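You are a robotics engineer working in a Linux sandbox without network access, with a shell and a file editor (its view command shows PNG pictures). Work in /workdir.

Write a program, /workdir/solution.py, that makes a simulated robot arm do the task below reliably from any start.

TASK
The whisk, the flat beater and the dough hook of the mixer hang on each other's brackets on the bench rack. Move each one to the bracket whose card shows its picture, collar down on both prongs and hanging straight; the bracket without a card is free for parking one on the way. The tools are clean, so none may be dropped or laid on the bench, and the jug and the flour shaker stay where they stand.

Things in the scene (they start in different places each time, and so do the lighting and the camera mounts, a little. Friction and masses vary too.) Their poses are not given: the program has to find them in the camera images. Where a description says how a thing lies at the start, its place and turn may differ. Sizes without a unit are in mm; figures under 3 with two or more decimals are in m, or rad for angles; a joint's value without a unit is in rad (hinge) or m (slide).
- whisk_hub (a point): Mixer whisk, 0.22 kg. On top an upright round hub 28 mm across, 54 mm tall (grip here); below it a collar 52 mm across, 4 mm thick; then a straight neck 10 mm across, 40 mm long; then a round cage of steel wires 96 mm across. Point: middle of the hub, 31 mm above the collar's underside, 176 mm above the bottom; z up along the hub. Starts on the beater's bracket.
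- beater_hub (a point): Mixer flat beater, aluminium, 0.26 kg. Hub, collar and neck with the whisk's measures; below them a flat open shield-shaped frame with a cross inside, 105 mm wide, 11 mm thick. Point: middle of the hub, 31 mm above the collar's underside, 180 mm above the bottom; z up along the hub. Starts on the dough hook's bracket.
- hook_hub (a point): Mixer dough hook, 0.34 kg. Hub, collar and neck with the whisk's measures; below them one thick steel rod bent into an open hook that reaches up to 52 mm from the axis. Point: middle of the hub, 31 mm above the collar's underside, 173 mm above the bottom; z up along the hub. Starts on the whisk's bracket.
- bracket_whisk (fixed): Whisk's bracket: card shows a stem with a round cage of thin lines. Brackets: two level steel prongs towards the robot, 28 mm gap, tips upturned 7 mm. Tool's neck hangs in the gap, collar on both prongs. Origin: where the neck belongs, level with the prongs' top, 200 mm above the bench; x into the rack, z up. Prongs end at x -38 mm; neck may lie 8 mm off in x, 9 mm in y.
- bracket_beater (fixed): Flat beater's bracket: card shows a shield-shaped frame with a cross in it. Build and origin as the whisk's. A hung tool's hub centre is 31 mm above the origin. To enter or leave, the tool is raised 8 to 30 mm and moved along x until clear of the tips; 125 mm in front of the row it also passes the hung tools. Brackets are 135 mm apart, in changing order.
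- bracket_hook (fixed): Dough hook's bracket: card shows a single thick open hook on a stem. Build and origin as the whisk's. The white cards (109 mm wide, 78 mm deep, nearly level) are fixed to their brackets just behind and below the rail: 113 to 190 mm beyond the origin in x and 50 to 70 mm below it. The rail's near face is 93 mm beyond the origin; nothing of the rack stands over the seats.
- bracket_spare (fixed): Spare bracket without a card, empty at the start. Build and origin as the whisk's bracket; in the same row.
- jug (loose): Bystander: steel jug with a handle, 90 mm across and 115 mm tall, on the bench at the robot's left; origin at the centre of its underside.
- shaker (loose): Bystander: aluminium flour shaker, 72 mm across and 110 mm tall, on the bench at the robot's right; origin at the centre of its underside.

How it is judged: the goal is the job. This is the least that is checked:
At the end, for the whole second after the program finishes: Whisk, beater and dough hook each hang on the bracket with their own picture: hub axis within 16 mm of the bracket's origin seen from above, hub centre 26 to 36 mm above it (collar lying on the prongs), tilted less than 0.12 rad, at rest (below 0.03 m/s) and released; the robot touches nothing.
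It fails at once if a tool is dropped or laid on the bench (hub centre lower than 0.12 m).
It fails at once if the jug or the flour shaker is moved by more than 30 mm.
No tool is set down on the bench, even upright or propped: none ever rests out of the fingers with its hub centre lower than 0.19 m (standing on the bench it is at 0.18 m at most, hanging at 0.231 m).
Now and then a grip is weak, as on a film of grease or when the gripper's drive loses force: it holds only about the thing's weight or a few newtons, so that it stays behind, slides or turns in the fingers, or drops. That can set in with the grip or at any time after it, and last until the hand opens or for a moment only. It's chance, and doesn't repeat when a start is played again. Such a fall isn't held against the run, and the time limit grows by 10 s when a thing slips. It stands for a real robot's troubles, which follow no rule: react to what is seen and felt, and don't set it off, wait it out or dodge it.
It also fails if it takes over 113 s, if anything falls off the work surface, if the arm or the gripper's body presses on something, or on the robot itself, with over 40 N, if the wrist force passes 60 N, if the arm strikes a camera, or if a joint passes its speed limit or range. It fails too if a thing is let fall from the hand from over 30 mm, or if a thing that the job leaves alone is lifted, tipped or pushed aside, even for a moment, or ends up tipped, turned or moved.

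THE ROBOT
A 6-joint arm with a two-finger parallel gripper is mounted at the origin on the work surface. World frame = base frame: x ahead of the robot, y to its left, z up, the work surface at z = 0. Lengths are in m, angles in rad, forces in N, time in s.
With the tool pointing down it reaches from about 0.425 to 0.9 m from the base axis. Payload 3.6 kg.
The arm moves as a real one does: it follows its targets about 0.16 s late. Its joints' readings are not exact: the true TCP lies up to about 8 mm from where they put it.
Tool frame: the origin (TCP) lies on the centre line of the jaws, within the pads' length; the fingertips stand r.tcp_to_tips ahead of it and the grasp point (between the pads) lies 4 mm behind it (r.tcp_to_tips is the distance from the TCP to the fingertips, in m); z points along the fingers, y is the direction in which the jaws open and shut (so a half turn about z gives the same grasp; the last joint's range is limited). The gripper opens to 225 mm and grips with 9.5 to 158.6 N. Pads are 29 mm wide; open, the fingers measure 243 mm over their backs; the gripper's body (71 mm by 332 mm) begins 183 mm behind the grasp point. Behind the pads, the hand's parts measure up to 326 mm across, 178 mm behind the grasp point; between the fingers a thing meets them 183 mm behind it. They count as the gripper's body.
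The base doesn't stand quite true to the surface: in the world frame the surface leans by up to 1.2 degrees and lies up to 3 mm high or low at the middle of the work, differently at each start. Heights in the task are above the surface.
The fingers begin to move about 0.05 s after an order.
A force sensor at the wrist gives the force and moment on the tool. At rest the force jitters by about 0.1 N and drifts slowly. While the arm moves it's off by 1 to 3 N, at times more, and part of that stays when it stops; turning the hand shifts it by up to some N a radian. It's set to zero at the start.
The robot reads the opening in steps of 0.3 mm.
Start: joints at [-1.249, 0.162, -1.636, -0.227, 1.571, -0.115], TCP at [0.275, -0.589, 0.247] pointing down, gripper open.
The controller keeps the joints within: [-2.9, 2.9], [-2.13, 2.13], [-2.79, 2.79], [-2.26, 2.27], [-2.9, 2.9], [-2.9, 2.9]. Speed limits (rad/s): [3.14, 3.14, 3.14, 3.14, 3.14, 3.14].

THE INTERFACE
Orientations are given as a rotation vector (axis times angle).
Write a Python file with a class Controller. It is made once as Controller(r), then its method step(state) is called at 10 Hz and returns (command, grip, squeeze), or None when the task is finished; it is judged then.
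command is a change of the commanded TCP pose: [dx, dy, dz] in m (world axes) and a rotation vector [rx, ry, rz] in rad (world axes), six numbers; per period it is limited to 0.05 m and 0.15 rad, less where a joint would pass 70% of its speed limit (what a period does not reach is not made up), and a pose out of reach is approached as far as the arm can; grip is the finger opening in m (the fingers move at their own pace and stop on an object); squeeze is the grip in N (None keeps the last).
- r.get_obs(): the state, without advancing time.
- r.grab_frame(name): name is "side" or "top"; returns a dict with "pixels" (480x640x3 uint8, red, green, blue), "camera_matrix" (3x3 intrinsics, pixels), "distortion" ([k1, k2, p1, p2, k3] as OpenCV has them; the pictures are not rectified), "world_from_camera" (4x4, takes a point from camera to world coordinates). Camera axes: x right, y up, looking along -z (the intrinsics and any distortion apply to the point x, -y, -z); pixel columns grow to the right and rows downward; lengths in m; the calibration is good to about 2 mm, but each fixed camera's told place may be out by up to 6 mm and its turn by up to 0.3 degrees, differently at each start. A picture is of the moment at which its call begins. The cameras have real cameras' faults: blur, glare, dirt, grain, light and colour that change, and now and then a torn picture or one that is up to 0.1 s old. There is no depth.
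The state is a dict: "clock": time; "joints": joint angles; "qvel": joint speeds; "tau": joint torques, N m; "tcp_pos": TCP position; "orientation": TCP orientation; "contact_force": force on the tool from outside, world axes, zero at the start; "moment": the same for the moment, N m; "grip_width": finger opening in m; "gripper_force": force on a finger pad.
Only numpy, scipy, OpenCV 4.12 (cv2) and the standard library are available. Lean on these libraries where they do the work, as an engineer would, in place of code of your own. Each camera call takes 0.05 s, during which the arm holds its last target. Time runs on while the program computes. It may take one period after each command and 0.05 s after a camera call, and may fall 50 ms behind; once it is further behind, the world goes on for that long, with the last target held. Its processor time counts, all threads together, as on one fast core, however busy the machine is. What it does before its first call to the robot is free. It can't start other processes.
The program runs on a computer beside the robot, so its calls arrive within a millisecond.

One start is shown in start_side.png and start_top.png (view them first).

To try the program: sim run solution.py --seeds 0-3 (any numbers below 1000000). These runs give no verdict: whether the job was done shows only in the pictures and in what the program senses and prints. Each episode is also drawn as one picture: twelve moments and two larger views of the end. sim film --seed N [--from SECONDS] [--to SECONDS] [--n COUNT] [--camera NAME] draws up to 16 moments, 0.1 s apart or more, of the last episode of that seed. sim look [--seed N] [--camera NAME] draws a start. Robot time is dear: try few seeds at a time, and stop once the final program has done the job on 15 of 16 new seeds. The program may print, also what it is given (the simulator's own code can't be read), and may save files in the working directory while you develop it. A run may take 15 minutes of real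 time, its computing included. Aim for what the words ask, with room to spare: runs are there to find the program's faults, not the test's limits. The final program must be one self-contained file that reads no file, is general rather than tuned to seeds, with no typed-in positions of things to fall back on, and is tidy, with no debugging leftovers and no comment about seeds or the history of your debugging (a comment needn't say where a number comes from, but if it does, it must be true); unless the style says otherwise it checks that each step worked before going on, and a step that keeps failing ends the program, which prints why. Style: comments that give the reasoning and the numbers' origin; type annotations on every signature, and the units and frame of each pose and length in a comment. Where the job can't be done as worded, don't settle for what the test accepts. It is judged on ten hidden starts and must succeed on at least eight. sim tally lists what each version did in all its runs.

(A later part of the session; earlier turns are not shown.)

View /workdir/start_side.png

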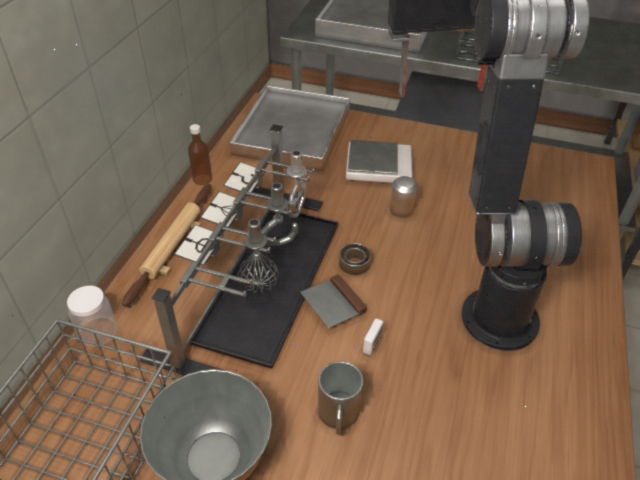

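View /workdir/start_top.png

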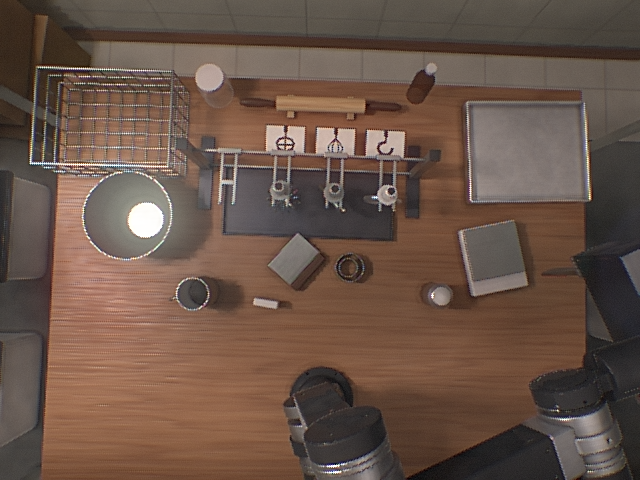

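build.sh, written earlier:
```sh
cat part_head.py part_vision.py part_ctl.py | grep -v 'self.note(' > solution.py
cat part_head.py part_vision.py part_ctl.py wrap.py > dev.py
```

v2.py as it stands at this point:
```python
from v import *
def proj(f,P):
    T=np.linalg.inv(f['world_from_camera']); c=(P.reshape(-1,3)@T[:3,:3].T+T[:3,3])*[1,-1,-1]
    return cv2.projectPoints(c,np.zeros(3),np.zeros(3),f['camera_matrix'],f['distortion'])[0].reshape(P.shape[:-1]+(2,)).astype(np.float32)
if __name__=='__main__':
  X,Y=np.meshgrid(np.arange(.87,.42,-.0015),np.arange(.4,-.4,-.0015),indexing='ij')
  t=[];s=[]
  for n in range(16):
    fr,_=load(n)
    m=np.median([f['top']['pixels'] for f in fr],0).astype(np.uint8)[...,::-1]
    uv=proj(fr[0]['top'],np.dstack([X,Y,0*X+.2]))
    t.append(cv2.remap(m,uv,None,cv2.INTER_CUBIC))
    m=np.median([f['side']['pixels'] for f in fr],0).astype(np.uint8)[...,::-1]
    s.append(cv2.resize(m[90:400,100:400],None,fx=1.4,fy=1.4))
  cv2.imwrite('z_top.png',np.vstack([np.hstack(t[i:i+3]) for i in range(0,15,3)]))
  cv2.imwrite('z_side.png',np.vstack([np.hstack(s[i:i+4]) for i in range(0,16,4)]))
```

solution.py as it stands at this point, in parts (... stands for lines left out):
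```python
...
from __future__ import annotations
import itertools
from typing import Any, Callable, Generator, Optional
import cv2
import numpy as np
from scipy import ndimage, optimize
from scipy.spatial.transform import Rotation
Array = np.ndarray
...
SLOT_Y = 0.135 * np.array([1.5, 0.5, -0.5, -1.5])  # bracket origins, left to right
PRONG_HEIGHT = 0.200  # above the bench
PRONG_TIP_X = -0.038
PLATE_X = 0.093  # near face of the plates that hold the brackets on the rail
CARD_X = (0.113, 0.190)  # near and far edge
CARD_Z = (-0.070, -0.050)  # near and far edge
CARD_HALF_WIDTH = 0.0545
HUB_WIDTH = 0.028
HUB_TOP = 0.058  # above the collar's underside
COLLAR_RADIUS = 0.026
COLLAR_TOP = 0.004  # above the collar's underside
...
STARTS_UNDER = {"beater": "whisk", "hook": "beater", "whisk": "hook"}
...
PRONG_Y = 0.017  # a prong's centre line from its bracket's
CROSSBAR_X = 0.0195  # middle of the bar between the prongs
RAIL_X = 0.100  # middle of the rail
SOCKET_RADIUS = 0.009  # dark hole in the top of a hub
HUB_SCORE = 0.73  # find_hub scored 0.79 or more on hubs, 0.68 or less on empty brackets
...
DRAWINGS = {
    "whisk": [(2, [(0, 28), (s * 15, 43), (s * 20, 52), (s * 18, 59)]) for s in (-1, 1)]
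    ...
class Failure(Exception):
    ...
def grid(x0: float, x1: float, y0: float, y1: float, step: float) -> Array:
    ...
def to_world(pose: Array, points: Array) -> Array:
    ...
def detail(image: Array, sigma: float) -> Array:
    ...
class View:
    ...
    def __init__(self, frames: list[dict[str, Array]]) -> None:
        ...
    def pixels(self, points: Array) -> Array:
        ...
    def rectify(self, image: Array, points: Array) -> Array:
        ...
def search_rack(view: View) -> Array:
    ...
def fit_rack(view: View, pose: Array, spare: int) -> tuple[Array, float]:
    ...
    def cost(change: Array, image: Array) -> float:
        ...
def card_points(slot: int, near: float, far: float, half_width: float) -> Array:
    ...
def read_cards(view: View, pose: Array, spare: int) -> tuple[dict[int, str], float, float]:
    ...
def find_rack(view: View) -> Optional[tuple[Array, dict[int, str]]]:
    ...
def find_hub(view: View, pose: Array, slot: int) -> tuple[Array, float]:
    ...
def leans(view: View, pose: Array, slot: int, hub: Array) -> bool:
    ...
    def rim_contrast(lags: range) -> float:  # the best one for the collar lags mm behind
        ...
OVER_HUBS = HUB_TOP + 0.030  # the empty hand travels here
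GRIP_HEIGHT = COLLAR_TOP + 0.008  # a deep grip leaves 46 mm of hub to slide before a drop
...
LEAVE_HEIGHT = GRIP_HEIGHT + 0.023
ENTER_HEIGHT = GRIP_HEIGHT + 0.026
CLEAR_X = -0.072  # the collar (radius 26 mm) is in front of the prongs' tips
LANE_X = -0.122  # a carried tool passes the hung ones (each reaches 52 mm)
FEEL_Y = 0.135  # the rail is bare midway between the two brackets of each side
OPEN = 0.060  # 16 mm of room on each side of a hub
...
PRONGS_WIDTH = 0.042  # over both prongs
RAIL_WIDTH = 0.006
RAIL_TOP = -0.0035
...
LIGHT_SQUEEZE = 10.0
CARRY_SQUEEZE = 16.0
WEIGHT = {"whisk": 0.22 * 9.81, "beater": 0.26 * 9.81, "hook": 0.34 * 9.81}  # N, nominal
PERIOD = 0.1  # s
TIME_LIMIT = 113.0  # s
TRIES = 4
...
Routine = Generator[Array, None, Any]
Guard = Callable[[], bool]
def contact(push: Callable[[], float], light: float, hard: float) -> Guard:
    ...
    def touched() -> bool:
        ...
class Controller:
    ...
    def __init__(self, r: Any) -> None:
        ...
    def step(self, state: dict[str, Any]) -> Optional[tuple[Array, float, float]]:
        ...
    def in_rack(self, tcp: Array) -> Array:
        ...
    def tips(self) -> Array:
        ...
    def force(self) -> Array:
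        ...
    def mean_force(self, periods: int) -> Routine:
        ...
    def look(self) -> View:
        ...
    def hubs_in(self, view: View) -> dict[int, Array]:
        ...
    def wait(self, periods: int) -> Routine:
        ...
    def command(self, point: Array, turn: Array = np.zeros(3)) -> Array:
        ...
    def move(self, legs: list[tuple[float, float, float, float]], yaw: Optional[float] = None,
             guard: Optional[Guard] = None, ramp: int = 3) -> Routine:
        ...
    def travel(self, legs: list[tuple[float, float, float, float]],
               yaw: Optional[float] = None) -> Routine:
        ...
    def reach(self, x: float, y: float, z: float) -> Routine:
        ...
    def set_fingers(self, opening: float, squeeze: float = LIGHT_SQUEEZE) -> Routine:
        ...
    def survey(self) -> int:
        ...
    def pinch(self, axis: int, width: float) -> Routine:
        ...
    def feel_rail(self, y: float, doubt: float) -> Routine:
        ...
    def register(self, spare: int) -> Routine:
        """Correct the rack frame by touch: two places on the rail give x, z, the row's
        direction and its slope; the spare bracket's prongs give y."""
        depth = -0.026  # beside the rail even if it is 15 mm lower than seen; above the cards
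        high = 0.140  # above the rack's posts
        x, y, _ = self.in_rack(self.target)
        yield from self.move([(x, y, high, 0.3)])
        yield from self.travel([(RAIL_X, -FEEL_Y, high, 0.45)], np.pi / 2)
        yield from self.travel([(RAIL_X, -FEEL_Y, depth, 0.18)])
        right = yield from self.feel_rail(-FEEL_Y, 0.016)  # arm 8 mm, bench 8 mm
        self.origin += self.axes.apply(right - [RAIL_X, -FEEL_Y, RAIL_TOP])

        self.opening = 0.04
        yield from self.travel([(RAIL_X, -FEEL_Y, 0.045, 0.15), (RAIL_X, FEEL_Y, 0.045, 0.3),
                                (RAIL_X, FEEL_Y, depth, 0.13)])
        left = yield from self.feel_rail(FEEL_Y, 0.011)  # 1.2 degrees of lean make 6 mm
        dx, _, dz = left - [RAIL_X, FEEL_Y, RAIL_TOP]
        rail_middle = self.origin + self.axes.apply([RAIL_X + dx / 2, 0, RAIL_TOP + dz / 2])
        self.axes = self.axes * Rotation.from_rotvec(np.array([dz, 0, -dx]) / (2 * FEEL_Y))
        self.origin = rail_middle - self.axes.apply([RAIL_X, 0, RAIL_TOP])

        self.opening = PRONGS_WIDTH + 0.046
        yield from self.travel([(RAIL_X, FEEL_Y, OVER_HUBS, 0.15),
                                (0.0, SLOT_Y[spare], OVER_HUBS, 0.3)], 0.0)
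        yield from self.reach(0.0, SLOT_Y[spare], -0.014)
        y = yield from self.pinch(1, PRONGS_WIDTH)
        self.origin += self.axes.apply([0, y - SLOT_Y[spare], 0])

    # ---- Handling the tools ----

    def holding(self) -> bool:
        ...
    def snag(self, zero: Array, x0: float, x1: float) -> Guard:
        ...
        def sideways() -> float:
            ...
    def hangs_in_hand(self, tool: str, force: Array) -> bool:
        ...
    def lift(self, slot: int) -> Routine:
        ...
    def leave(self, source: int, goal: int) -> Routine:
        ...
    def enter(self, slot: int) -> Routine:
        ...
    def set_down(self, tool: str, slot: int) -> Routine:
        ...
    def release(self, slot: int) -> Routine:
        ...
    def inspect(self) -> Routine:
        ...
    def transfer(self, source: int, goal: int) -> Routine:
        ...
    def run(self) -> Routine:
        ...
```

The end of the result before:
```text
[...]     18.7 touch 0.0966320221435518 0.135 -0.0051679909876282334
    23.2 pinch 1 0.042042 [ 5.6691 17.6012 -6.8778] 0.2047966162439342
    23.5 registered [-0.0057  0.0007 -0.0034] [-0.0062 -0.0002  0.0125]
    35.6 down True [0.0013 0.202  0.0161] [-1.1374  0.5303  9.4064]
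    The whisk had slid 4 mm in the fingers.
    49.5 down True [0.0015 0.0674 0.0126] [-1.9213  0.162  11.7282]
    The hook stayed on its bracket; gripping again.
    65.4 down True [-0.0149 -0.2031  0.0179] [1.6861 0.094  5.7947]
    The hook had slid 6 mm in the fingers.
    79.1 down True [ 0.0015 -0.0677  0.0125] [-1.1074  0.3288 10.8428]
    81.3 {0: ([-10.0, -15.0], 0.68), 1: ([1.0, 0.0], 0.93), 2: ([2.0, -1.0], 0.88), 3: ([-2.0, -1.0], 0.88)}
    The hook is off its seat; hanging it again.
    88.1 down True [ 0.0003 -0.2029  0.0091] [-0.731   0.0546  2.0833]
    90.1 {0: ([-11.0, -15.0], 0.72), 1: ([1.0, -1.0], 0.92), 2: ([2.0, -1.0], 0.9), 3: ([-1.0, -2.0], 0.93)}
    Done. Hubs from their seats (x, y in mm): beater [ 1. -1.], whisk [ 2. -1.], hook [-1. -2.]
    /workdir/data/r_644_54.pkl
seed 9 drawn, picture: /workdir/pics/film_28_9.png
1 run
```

```bash
cd /workdir; sed -i 's/^HUB_SCORE = .*/HUB_SCORE = 0.75  # find_hub scored 0.79 or more on hubs, 0.72 or less on empty brackets/' part_vision.py; sh build.sh; awk 'length>100' solution.py; grep -n "note(\|tag" solution.py; sim run solution.py --seeds 100-107
```

```text
seed 100: ran (24.71 s, 0.36 s of it while the program computed)
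  peaks (forces smoothed over 0.04 s; joint_speed as a share of its limit): {'wrist_N': 31.1, 'joint_speed': 0.27}
  printed:
    Stopped: the hand ran into something
seed 101: ran (85.14 s, 0.34 s of it while the program computed)
  peaks (forces smoothed over 0.04 s; joint_speed as a share of its limit): {'wrist_N': 26.08, 'joint_speed': 0.4}
  printed:
    The beater stayed on its bracket; gripping again.
    The beater stayed on its bracket; gripping again.
    Done. Hubs from their seats (x, y in mm): hook [1. 0.], beater [2. 0.], whisk [ 1. -1.]
seed 102: ran (81.0 s, 0.5 s of it while the program computed)
  peaks (forces smoothed over 0.04 s; joint_speed as a share of its limit): {'wrist_N': 27.07, 'joint_speed': 0.33}
  printed:
    The hook had slid 5 mm in the fingers.
    The hook stayed on its bracket; gripping again.
    Done. Hubs from their seats (x, y in mm): whisk [0. 1.], hook [ 1. -2.], beater [ 2. -3.]
seed 103: ran (78.43 s, 0.33 s of it while the program computed)
  peaks (forces smoothed over 0.04 s; joint_speed as a share of its limit): {'wrist_N': 25.47, 'joint_speed': 0.27}
  printed:
    Done. Hubs from their seats (x, y in mm): hook [2. 1.], whisk [2. 0.], beater [0. 0.]
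seed 104: ran (77.77 s, 0.37 s of it while the program computed)
  peaks (forces smoothed over 0.04 s; joint_speed as a share of its limit): {'wrist_N': 28.69, 'joint_speed': 0.27}
  printed:
    Done. Hubs from their seats (x, y in mm): beater [3. 1.], whisk [1. 0.], hook [ 1. -1.]
seed 105: ran (80.53 s, 0.23 s of it while the program computed)
  peaks (forces smoothed over 0.04 s; joint_speed as a share of its limit): {'wrist_N': 27.55, 'joint_speed': 0.4}
  printed:
    The hook stayed on its bracket; gripping again.
    Done. Hubs from their seats (x, y in mm): hook [ 1. -3.], whisk [ 2. -4.], beater [ 3. -5.]
seed 106: ran (76.62 s, 1.02 s of it while the program computed)
  peaks (forces smoothed over 0.04 s; joint_speed as a share of its limit): {'wrist_N': 27.33, 'joint_speed': 0.33}
  printed:
    The beater had slid 6 mm in the fingers.
    Done. Hubs from their seats (x, y in mm): hook [ 0. -1.], whisk [ 1. -3.], beater [ 1. -3.]
seed 107: ran (23.49 s, 0.35 s of it while the program computed)
  peaks (forces smoothed over 0.04 s; joint_speed as a share of its limit): {'wrist_N': 66.23, 'joint_speed': 0.33}
  printed:
    Stopped: the hand ran into something
seed 100 drawn, picture: /workdir/pics/film_36_100.png
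seed 101 drawn, picture: /workdir/pics/film_36_101.png
seed 102 drawn, picture: /workdir/pics/film_36_102.png
seed 103 drawn, picture: /workdir/pics/film_36_103.png
seed 104 drawn, picture: /workdir/pics/film_36_104.png
seed 105 drawn, picture: /workdir/pics/film_36_105.png
seed 106 drawn, picture: /workdir/pics/film_36_106.png
seed 107 drawn, picture: /workdir/pics/film_36_107.png
8 run
```

```bash
cd /workdir; sim film --seed 107 --from 17 --to 23.4 --n 12 --camera side;  sim film --seed 100 --from 18 --to 24.5 --n 12 --camera side; sim run dev.py --seeds 100,107
```

View /workdir/pics/film_36_107.png

```text
picture: /workdir/pics/part_0_107.png
picture: /workdir/pics/part_1_100.png
seed 100: ran (24.74 s, 0.39 s of it while the program computed)
  peaks (forces smoothed over 0.04 s; joint_speed as a share of its limit): {'wrist_N': 31.14, 'joint_speed': 0.27}
  printed:
    0.0 {0: ([3.0, 1.0], 0.88), 1: ([6.0, 2.0], 0.9), 2: ([7.0, 0.0], 0.9), 3: ([-7.0, 4.0], 0.52)}
    6.6 pinch 0 0.0065780000000000005 [-19.6734   1.2515  17.1798] 0.09969089672731832
    11.2 touch 0.09969089672731832 -0.135 -0.004358271673667501
    14.5 pinch 0 0.006292000000000001 [-0.6872 -2.4082  1.9791] 0.10020524089408145
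    18.2 touch 0.10020524089408145 0.135 -0.004339815165320719
    22.7 pinch 1 0.066924 [-12.7646  20.4162  12.392 ] -0.18813788459486783
    23.0 registered [ 0.0013  0.0144 -0.0013] [-0.0031  0.0002 -0.0008]
    Stopped: the hand ran into something
    /workdir/data/r_620_43.pkl
seed 107: ran (23.52 s, 0.38 s of it while the program computed)
  peaks (forces smoothed over 0.04 s; joint_speed as a share of its limit): {'wrist_N': 66.25, 'joint_speed': 0.33}
  printed:
    0.0 {0: ([7.0, 3.0], 0.94), 1: ([7.0, 1.0], 0.97), 2: ([-3.0, 11.0], 0.53), 3: ([3.0, -2.0], 0.91)}
    6.8 pinch 0 0.008866 [ 19.587   -6.707  -12.5974] 0.10277869307609534
    11.2 touch 0.10277869307609534 -0.135 -0.0031968876346037886
    14.5 pinch 0 0.008008000000000001 [-20.4339  -3.3507  17.9284] 0.09893317166536365
    18.3 touch 0.09893317166536365 0.135 -0.005118382994101965
    22.7 pinch 1 0.064636 [-10.9298  19.9006  11.9459] -0.05457573734993154
    23.0 registered [ 0.0014  0.0127 -0.0006] [-0.006  -0.0002  0.004 ]
    Stopped: the hand ran into something
    /workdir/data/r_550_-9.pkl
seed 100 drawn, picture: /workdir/pics/film_38_100.png
seed 107 drawn, picture: /workdir/pics/film_38_107.png
2 run
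```

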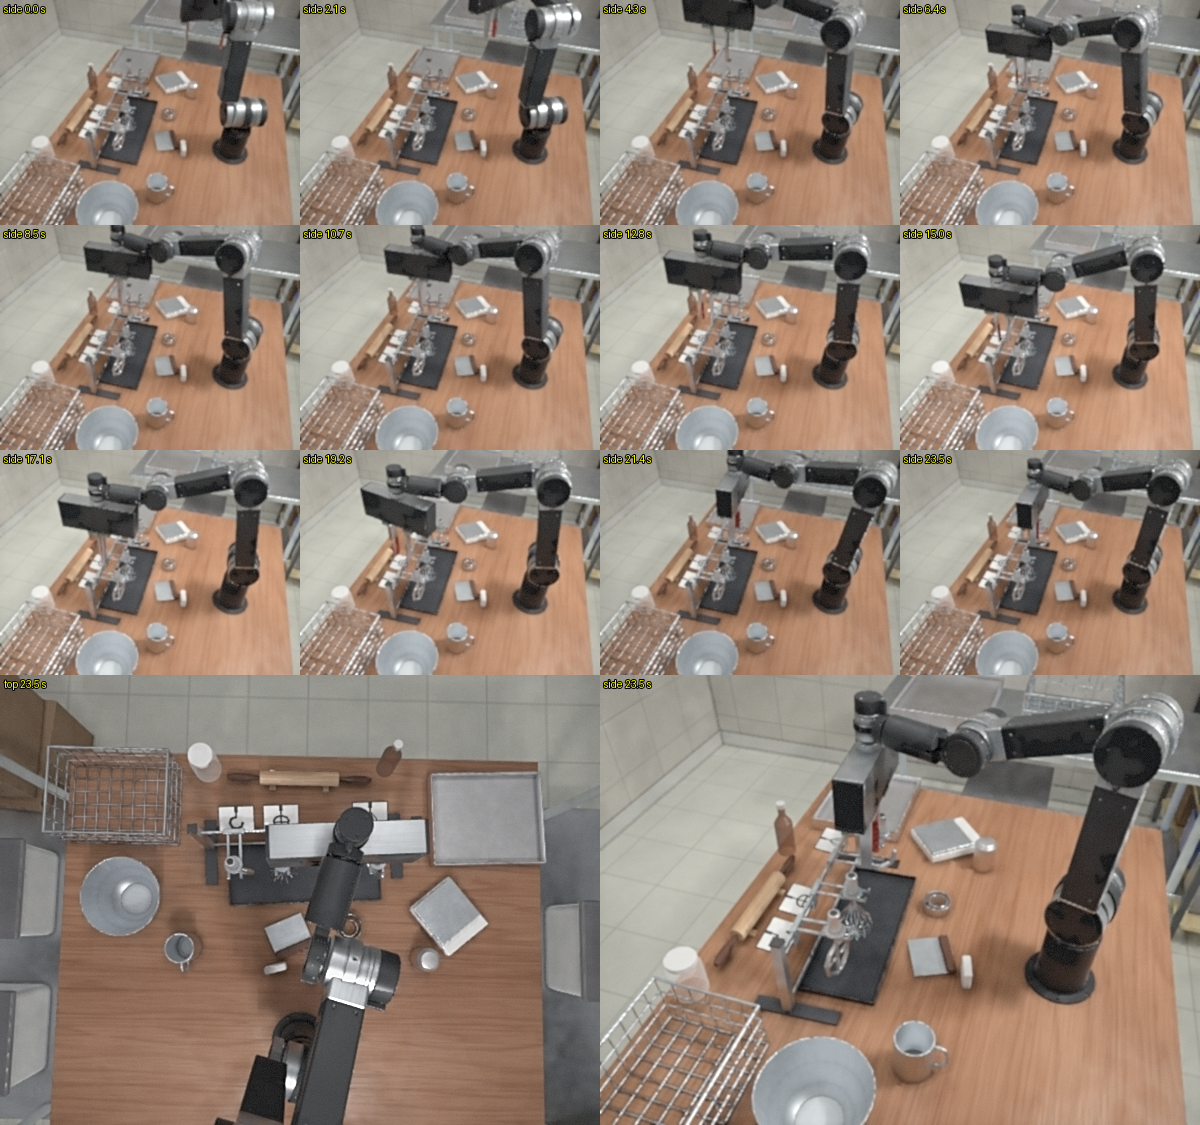

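```bash
cd /workdir; python3 - <<'E'
def rep(a,b):
    global s
    assert s.count(a)==1,a
    s=s.replace(a,b)
s=open('part_ctl.py').read()
rep("self.opening = PRONGS_WIDTH + 0.046","self.opening = PRONGS_WIDTH + 0.060  # camera and arm can disagree by 20 mm")
rep('''        self.origin += self.axes.apply([0, y - SLOT_Y[spare], 0])
''','''        self.origin += self.axes.apply([0, y - SLOT_Y[spare], 0])
        # The prongs are off the jaws' middle: rise clear before the opening is changed.
        x, y, _ = self.in_rack(self.target)
        yield from self.travel([(x, y, 0.03, 0.15)])
''')
open('part_ctl.py','w').write(s)
E
sh build.sh; sim run solution.py --seeds 100,107; sim run solution.py --seeds 200-207
```

```text
seed 100: ran (81.96 s, 0.36 s of it while the program computed)
  peaks (forces smoothed over 0.04 s; joint_speed as a share of its limit): {'wrist_N': 27.08, 'joint_speed': 0.27}
  printed:
    The beater stayed on its bracket; gripping again.
    Done. Hubs from their seats (x, y in mm): whisk [4. 2.], hook [0. 2.], beater [0. 2.]
seed 107: ran (78.88 s, 0.28 s of it while the program computed)
  peaks (forces smoothed over 0.04 s; joint_speed as a share of its limit): {'wrist_N': 27.07, 'joint_speed': 0.33}
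  printed:
    Done. Hubs from their seats (x, y in mm): hook [4. 1.], beater [1. 2.], whisk [0. 0.]
seed 100 drawn, picture: /workdir/pics/film_40_100.png
seed 107 drawn, picture: /workdir/pics/film_40_107.png
2 run
seed 200: ran (77.47 s, 0.37 s of it while the program computed)
  peaks (forces smoothed over 0.04 s; joint_speed as a share of its limit): {'wrist_N': 25.7, 'joint_speed': 0.33}
  printed:
    The beater had slid 5 mm in the fingers.
    Done. Hubs from their seats (x, y in mm): hook [2. 2.], whisk [2. 1.], beater [ 1. -1.]
seed 201: ran (78.08 s, 0.47 s of it while the program computed)
  peaks (forces smoothed over 0.04 s; joint_speed as a share of its limit): {'wrist_N': 25.02, 'joint_speed': 0.33}
  printed:
    Done. Hubs from their seats (x, y in mm): beater [1. 0.], hook [ 1. -2.], whisk [ 2. -2.]
seed 202: ran (78.71 s, 0.51 s of it while the program computed)
  peaks (forces smoothed over 0.04 s; joint_speed as a share of its limit): {'wrist_N': 29.81, 'joint_speed': 0.33}
  printed:
    Done. Hubs from their seats (x, y in mm): beater [2. 1.], whisk [2. 0.], hook [ 0. -2.]
seed 203: ran (77.67 s, 0.37 s of it while the program computed)
  peaks (forces smoothed over 0.04 s; joint_speed as a share of its limit): {'wrist_N': 25.1, 'joint_speed': 0.33}
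  printed:
    The beater had slid 7 mm in the fingers.
    Done. Hubs from their seats (x, y in mm): beater [3. 3.], whisk [3. 2.], hook [ 1. -1.]
seed 204: ran (77.23 s, 0.33 s of it while the program computed)
  peaks (forces smoothed over 0.04 s; joint_speed as a share of its limit): {'wrist_N': 28.84, 'joint_speed': 0.33}
  printed:
    The whisk had slid 4 mm in the fingers.
    Done. Hubs from their seats (x, y in mm): hook [2. 2.], beater [2. 0.], whisk [ 1. -2.]
seed 205: ran (81.31 s, 0.31 s of it while the program computed)
  peaks (forces smoothed over 0.04 s; joint_speed as a share of its limit): {'wrist_N': 26.9, 'joint_speed': 0.39}
  printed:
    The hook stayed on its bracket; gripping again.
    Done. Hubs from their seats (x, y in mm): whisk [ 1. -2.], beater [ 1. -3.], hook [ 2. -3.]
seed 206: ran (78.82 s, 0.42 s of it while the program computed)
  peaks (forces smoothed over 0.04 s; joint_speed as a share of its limit): {'wrist_N': 26.15, 'joint_speed': 0.33}
  printed:
    Done. Hubs from their seats (x, y in mm): hook [1. 0.], beater [ 1. -1.], whisk [ 2. -1.]
seed 207: ran (78.28 s, 0.38 s of it while the program computed)
  peaks (forces smoothed over 0.04 s; joint_speed as a share of its limit): {'wrist_N': 27.36, 'joint_speed': 0.39}
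  printed:
    Done. Hubs from their seats (x, y in mm): hook [ 1. -1.], whisk [ 0. -3.], beater [ 3. -3.]
seed 200 drawn, picture: /workdir/pics/film_48_200.png
seed 201 drawn, picture: /workdir/pics/film_48_201.png
seed 202 drawn, picture: /workdir/pics/film_48_202.png
seed 203 drawn, picture: /workdir/pics/film_48_203.png
seed 204 drawn, picture: /workdir/pics/film_48_204.png
seed 205 drawn, picture: /workdir/pics/film_48_205.png
seed 206 drawn, picture: /workdir/pics/film_48_206.png
seed 207 drawn, picture: /workdir/pics/film_48_207.png
8 run
```

```bash
cd /workdir; sim run solution.py --seeds 208-215; python3 - <<'E'
import cv2,glob,numpy as np
for name,rng in (('z_top.png',range(200,208)),('z_side.png',range(208,216))):
    T=[]
    for s in rng:
        im=cv2.imread(sorted(glob.glob(f'pics/film_*_{s}.png'))[-1])
        t=np.hstack([cv2.resize(im[750:930,170:450],(560,360),interpolation=cv2.INTER_CUBIC),cv2.resize(im[790:1030,710:970],(390,360),interpolation=cv2.INTER_CUBIC)])
        cv2.putText(t,str(s),(5,25),0,.8,(0,255,255),2); T.append(t)
    cv2.imwrite(name,np.vstack([np.hstack(T[i:i+2]) for i in range(0,8,2)]))
E
sim tally
```

View /workdir/z_top.png

View /workdir/z_side.png

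```text
seed 208: ran (78.58 s, 0.68 s of it while the program computed)
  peaks (forces smoothed over 0.04 s; joint_speed as a share of its limit): {'wrist_N': 28.61, 'joint_speed': 0.33}
  printed:
    Done. Hubs from their seats (x, y in mm): whisk [1. 0.], hook [ 2. -2.], beater [ 1. -2.]
seed 209: ran (78.35 s, 0.55 s of it while the program computed)
  peaks (forces smoothed over 0.04 s; joint_speed as a share of its limit): {'wrist_N': 28.94, 'joint_speed': 0.33}
  printed:
    Done. Hubs from their seats (x, y in mm): whisk [1. 0.], beater [ 2. -1.], hook [ 2. -2.]
seed 210: ran (78.72 s, 0.72 s of it while the program computed)
  peaks (forces smoothed over 0.04 s; joint_speed as a share of its limit): {'wrist_N': 27.73, 'joint_speed': 0.33}
  printed:
    Done. Hubs from their seats (x, y in mm): beater [4. 3.], whisk [1. 3.], hook [ 0. -1.]
seed 211: ran (78.05 s, 0.75 s of it while the program computed)
  peaks (forces smoothed over 0.04 s; joint_speed as a share of its limit): {'wrist_N': 27.17, 'joint_speed': 0.33}
  printed:
    The hook had slid 5 mm in the fingers.
    Done. Hubs from their seats (x, y in mm): hook [2. 0.], whisk [ 1. -1.], beater [ 0. -1.]
seed 212: ran (77.41 s, 0.31 s of it while the program computed)
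  peaks (forces smoothed over 0.04 s; joint_speed as a share of its limit): {'wrist_N': 26.92, 'joint_speed': 0.39}
  printed:
    Done. Hubs from their seats (x, y in mm): hook [ 0. -1.], whisk [ 1. -2.], beater [ 2. -3.]
seed 213: ran (77.84 s, 0.24 s of it while the program computed)
  peaks (forces smoothed over 0.04 s; joint_speed as a share of its limit): {'wrist_N': 25.25, 'joint_speed': 0.39}
  printed:
    The whisk had slid 6 mm in the fingers.
    Done. Hubs from their seats (x, y in mm): hook [ 1. -2.], whisk [ 2. -4.], beater [ 2. -4.]
seed 214: ran (77.95 s, 0.45 s of it while the program computed)
  peaks (forces smoothed over 0.04 s; joint_speed as a share of its limit): {'wrist_N': 28.67, 'joint_speed': 0.33}
  printed:
    Done. Hubs from their seats (x, y in mm): whisk [1. 1.], beater [2. 0.], hook [ 1. -1.]
seed 215: ran (85.8 s, 0.7 s of it while the program computed)
  peaks (forces smoothed over 0.04 s; joint_speed as a share of its limit): {'wrist_N': 27.82, 'joint_speed': 0.27}
  printed:
    The hook stayed on its bracket; gripping again.
    The whisk stayed on its bracket; gripping again.
    Done. Hubs from their seats (x, y in mm): hook [3. 1.], beater [1. 0.], whisk [0. 0.]
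seed 208 drawn, picture: /workdir/pics/film_56_208.png
seed 209 drawn, picture: /workdir/pics/film_56_209.png
seed 210 drawn, picture: /workdir/pics/film_56_210.png
seed 211 drawn, picture: /workdir/pics/film_56_211.png
seed 212 drawn, picture: /workdir/pics/film_56_212.png
seed 213 drawn, picture: /workdir/pics/film_56_213.png
seed 214 drawn, picture: /workdir/pics/film_56_214.png
seed 215 drawn, picture: /workdir/pics/film_56_215.png
8 run
version 1, probe.py: 16 runs, on seeds 0-15; peak wrist force 0 N, highest fall 0 mm, largest shift of a thing to be left alone 0 mm
version 2, exp1.py: 1 runs, on seeds 1; peak wrist force 36 N, highest fall 0 mm, largest shift of a thing to be left alone 0 mm
version 3, dev.py: 3 runs, on seeds 0-2; peak wrist force 29 N, highest fall 0 mm, largest shift of a thing to be left alone 0 mm
version 4, dev.py: 4 runs, on seeds 3-6; peak wrist force 30 N, highest fall 0 mm, largest shift of a thing to be left alone 0 mm
version 5, devf.py: 2 runs, on seeds 7-8; peak wrist force 28 N, highest fall 0 mm, largest shift of a thing to be left alone 0 mm
version 6, devf.py: 1 runs, on seeds 9; peak wrist force 27 N, highest fall 0 mm, largest shift of a thing to be left alone 0 mm
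version 7, devf.py: 1 runs, on seeds 9; peak wrist force 27 N, highest fall 0 mm, largest shift of a thing to be left alone 0 mm
version 8, solution.py: 8 runs, on seeds 100-107; peak wrist force 66 N, highest fall 0 mm, largest shift of a thing to be left alone 0 mm
version 9, dev.py: 2 runs, on seeds 100,107; peak wrist force 66 N, highest fall 0 mm, largest shift of a thing to be left alone 0 mm
version 10, solution.py as it stands: 18 runs, on seeds 100,107,200-215; peak wrist force 30 N, highest fall 0 mm, largest shift of a thing to be left alone 0 mm
```

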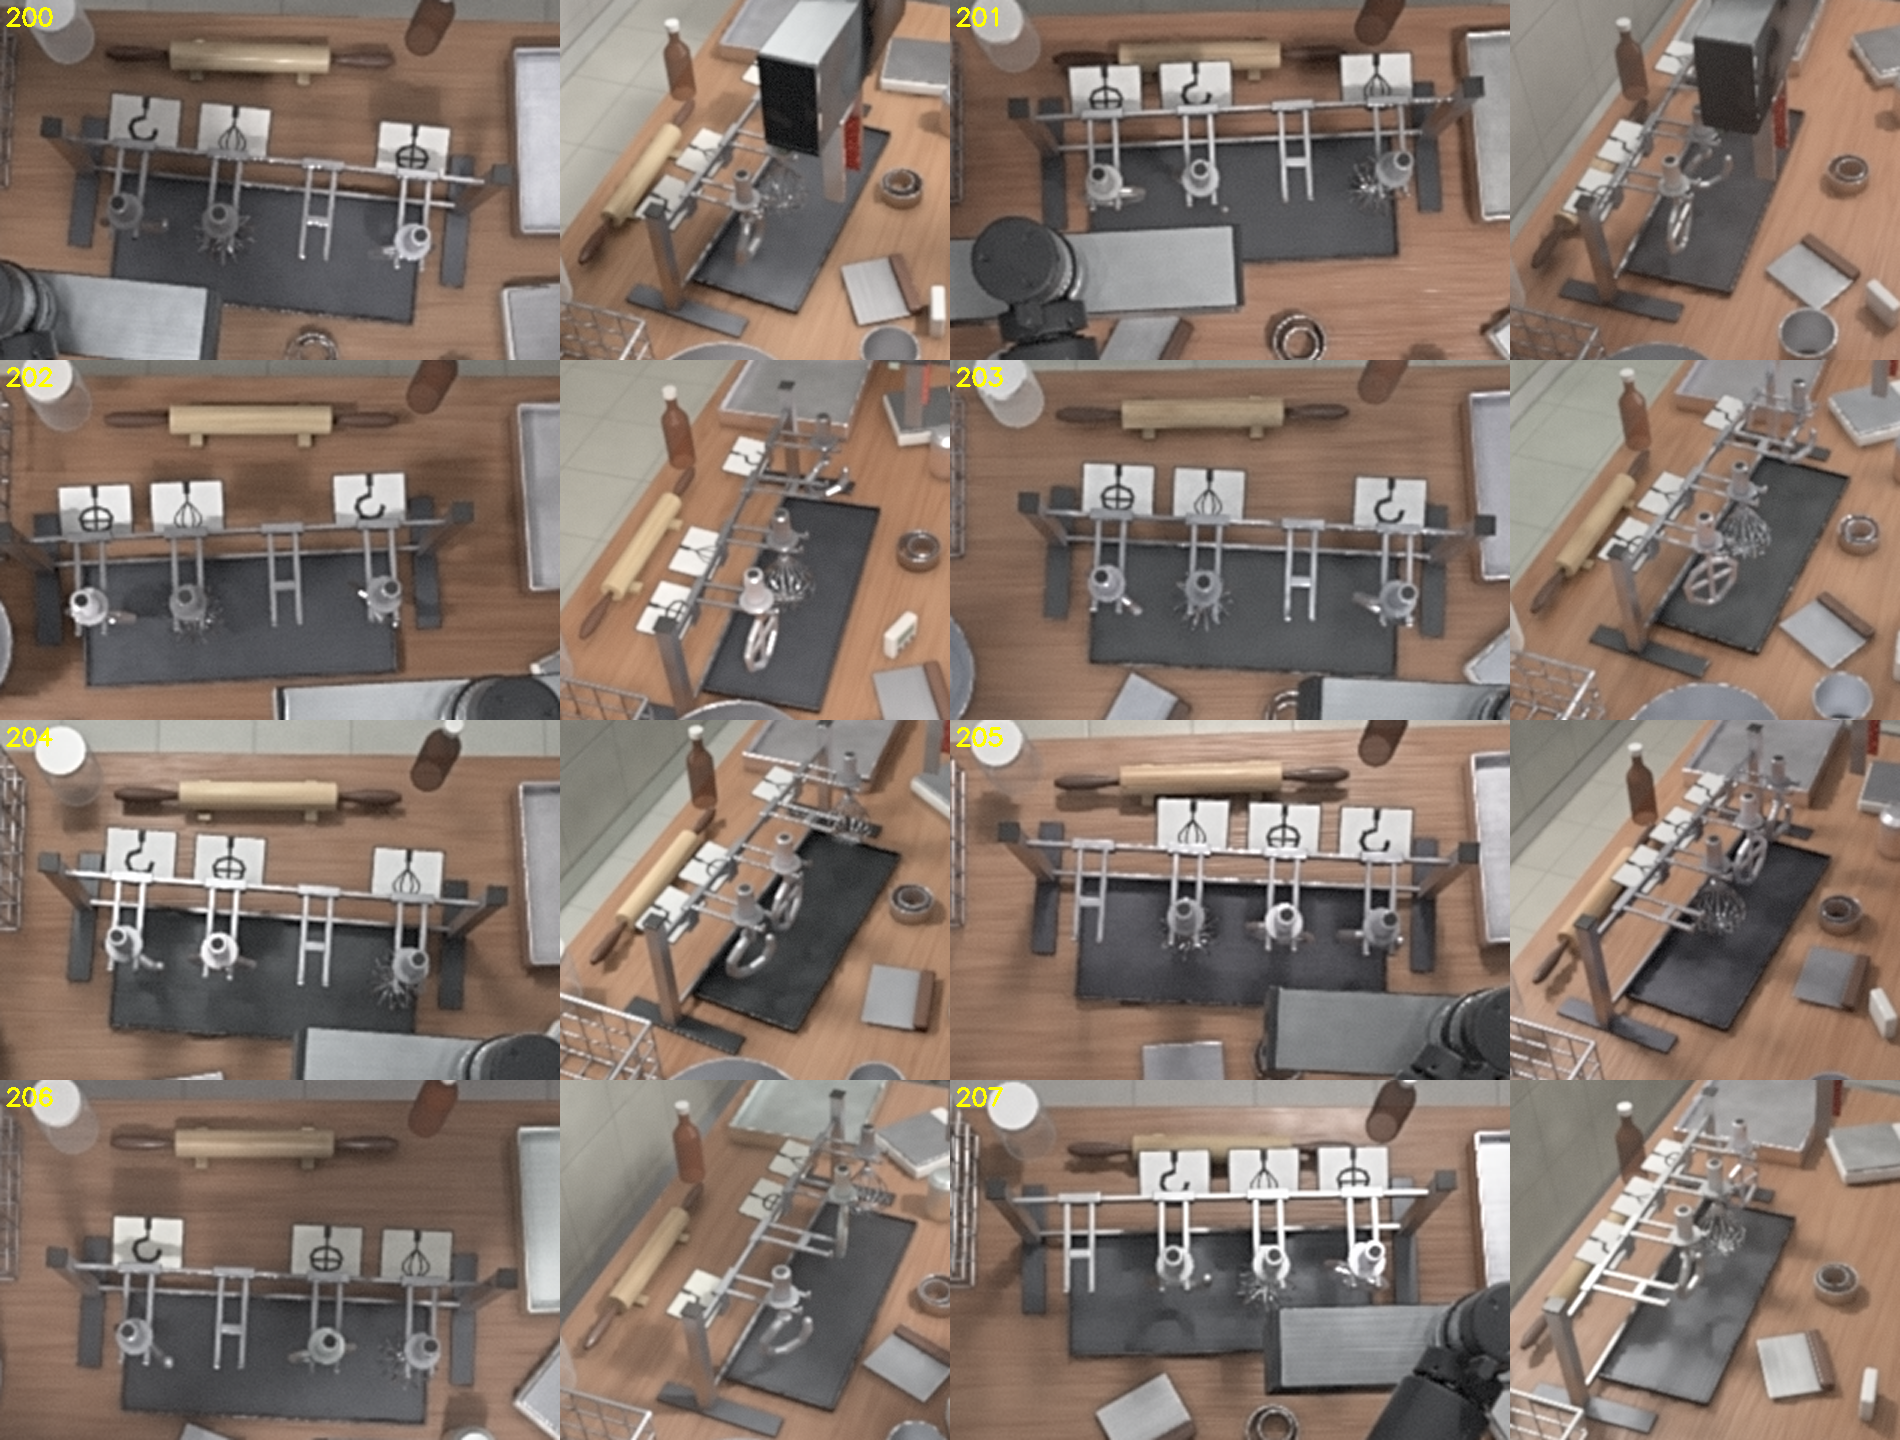

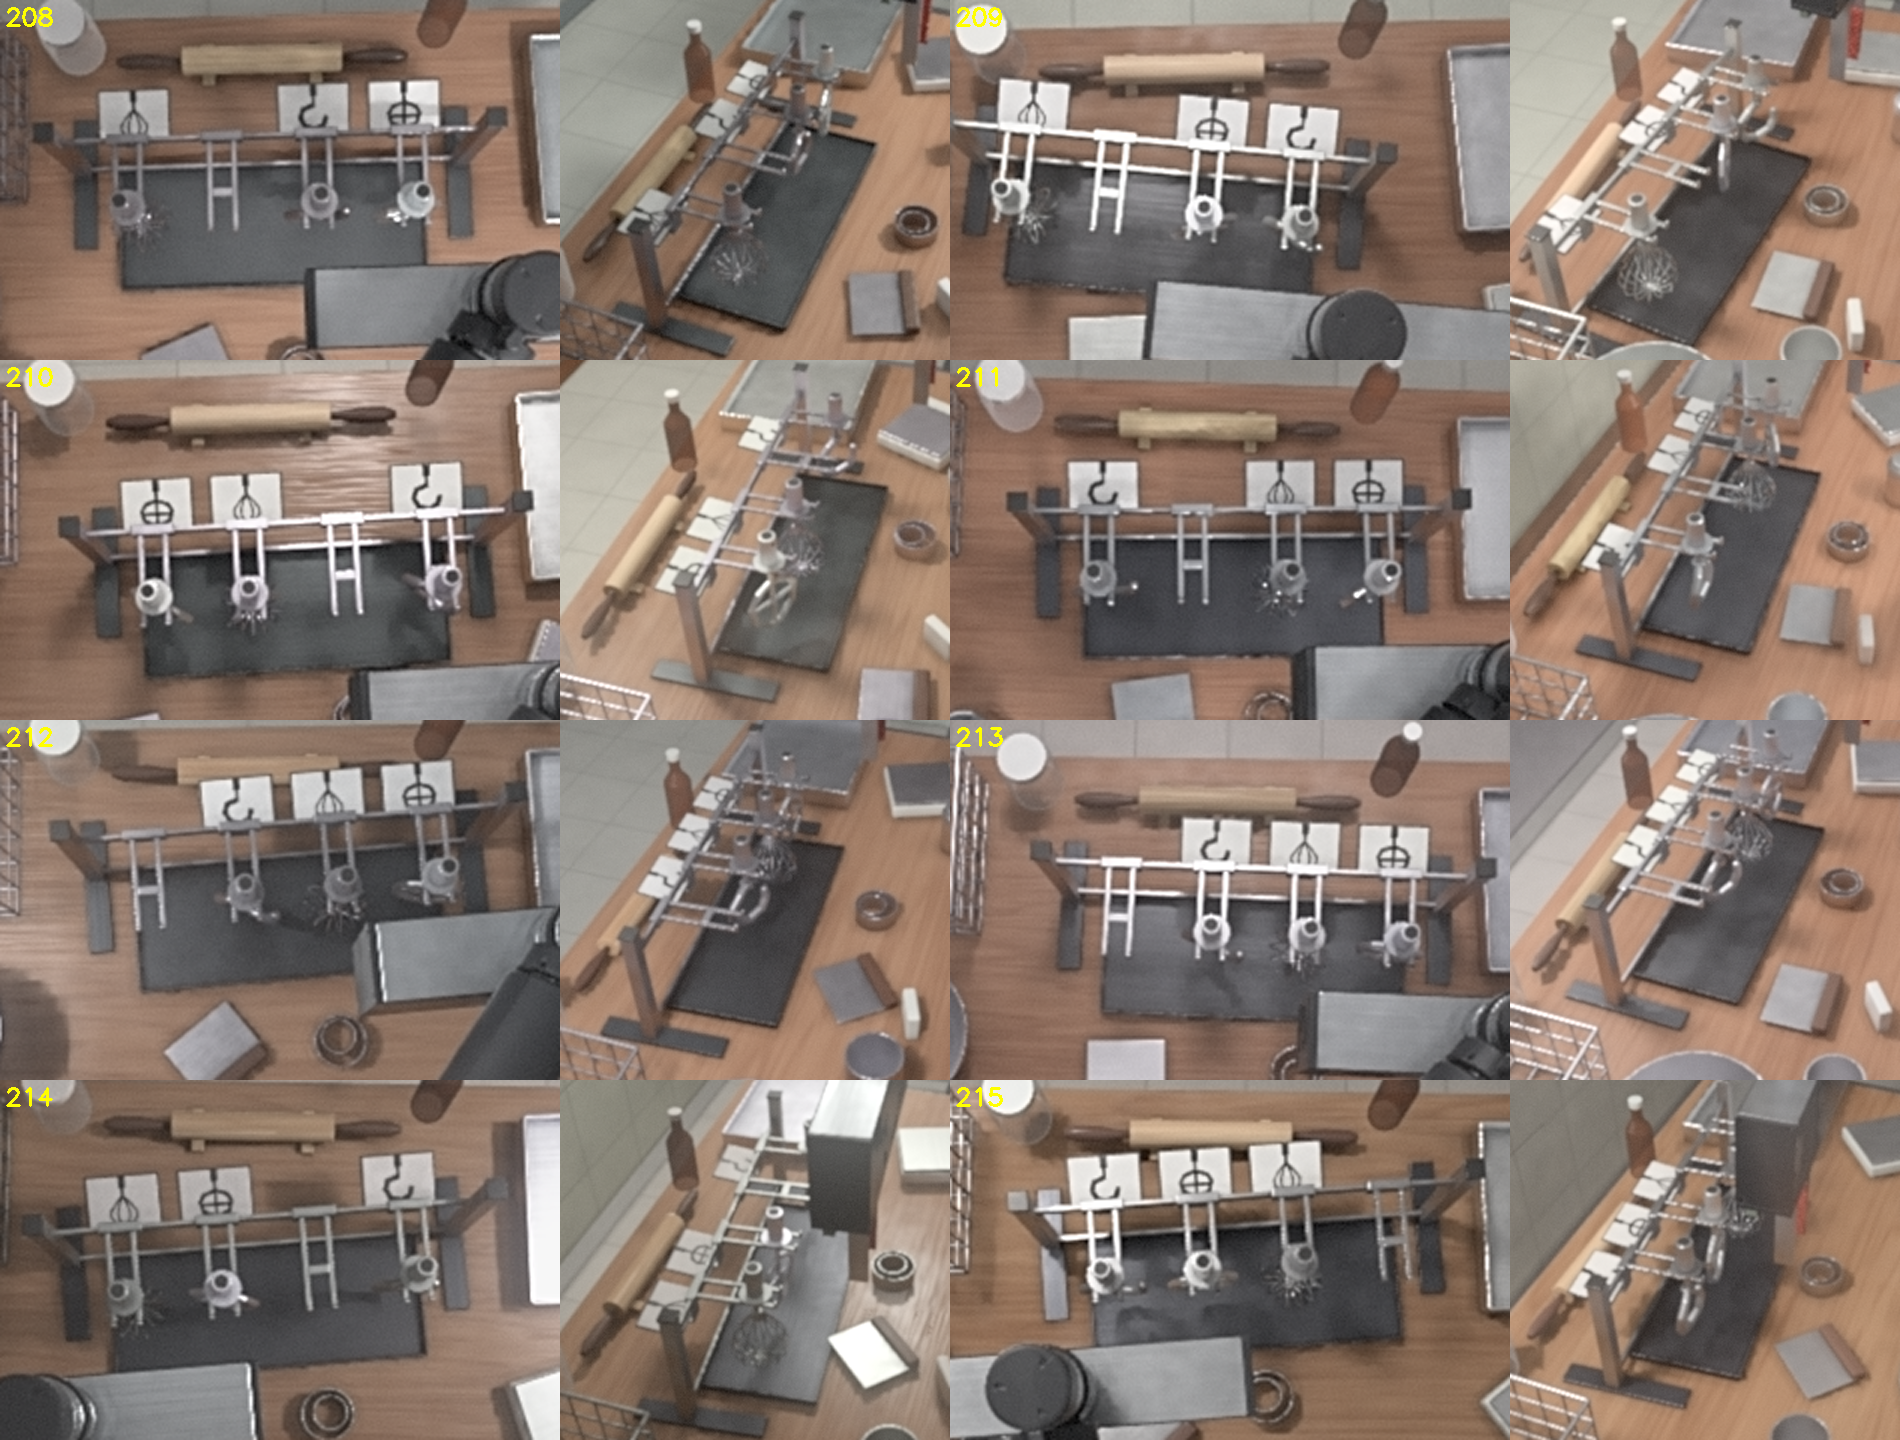

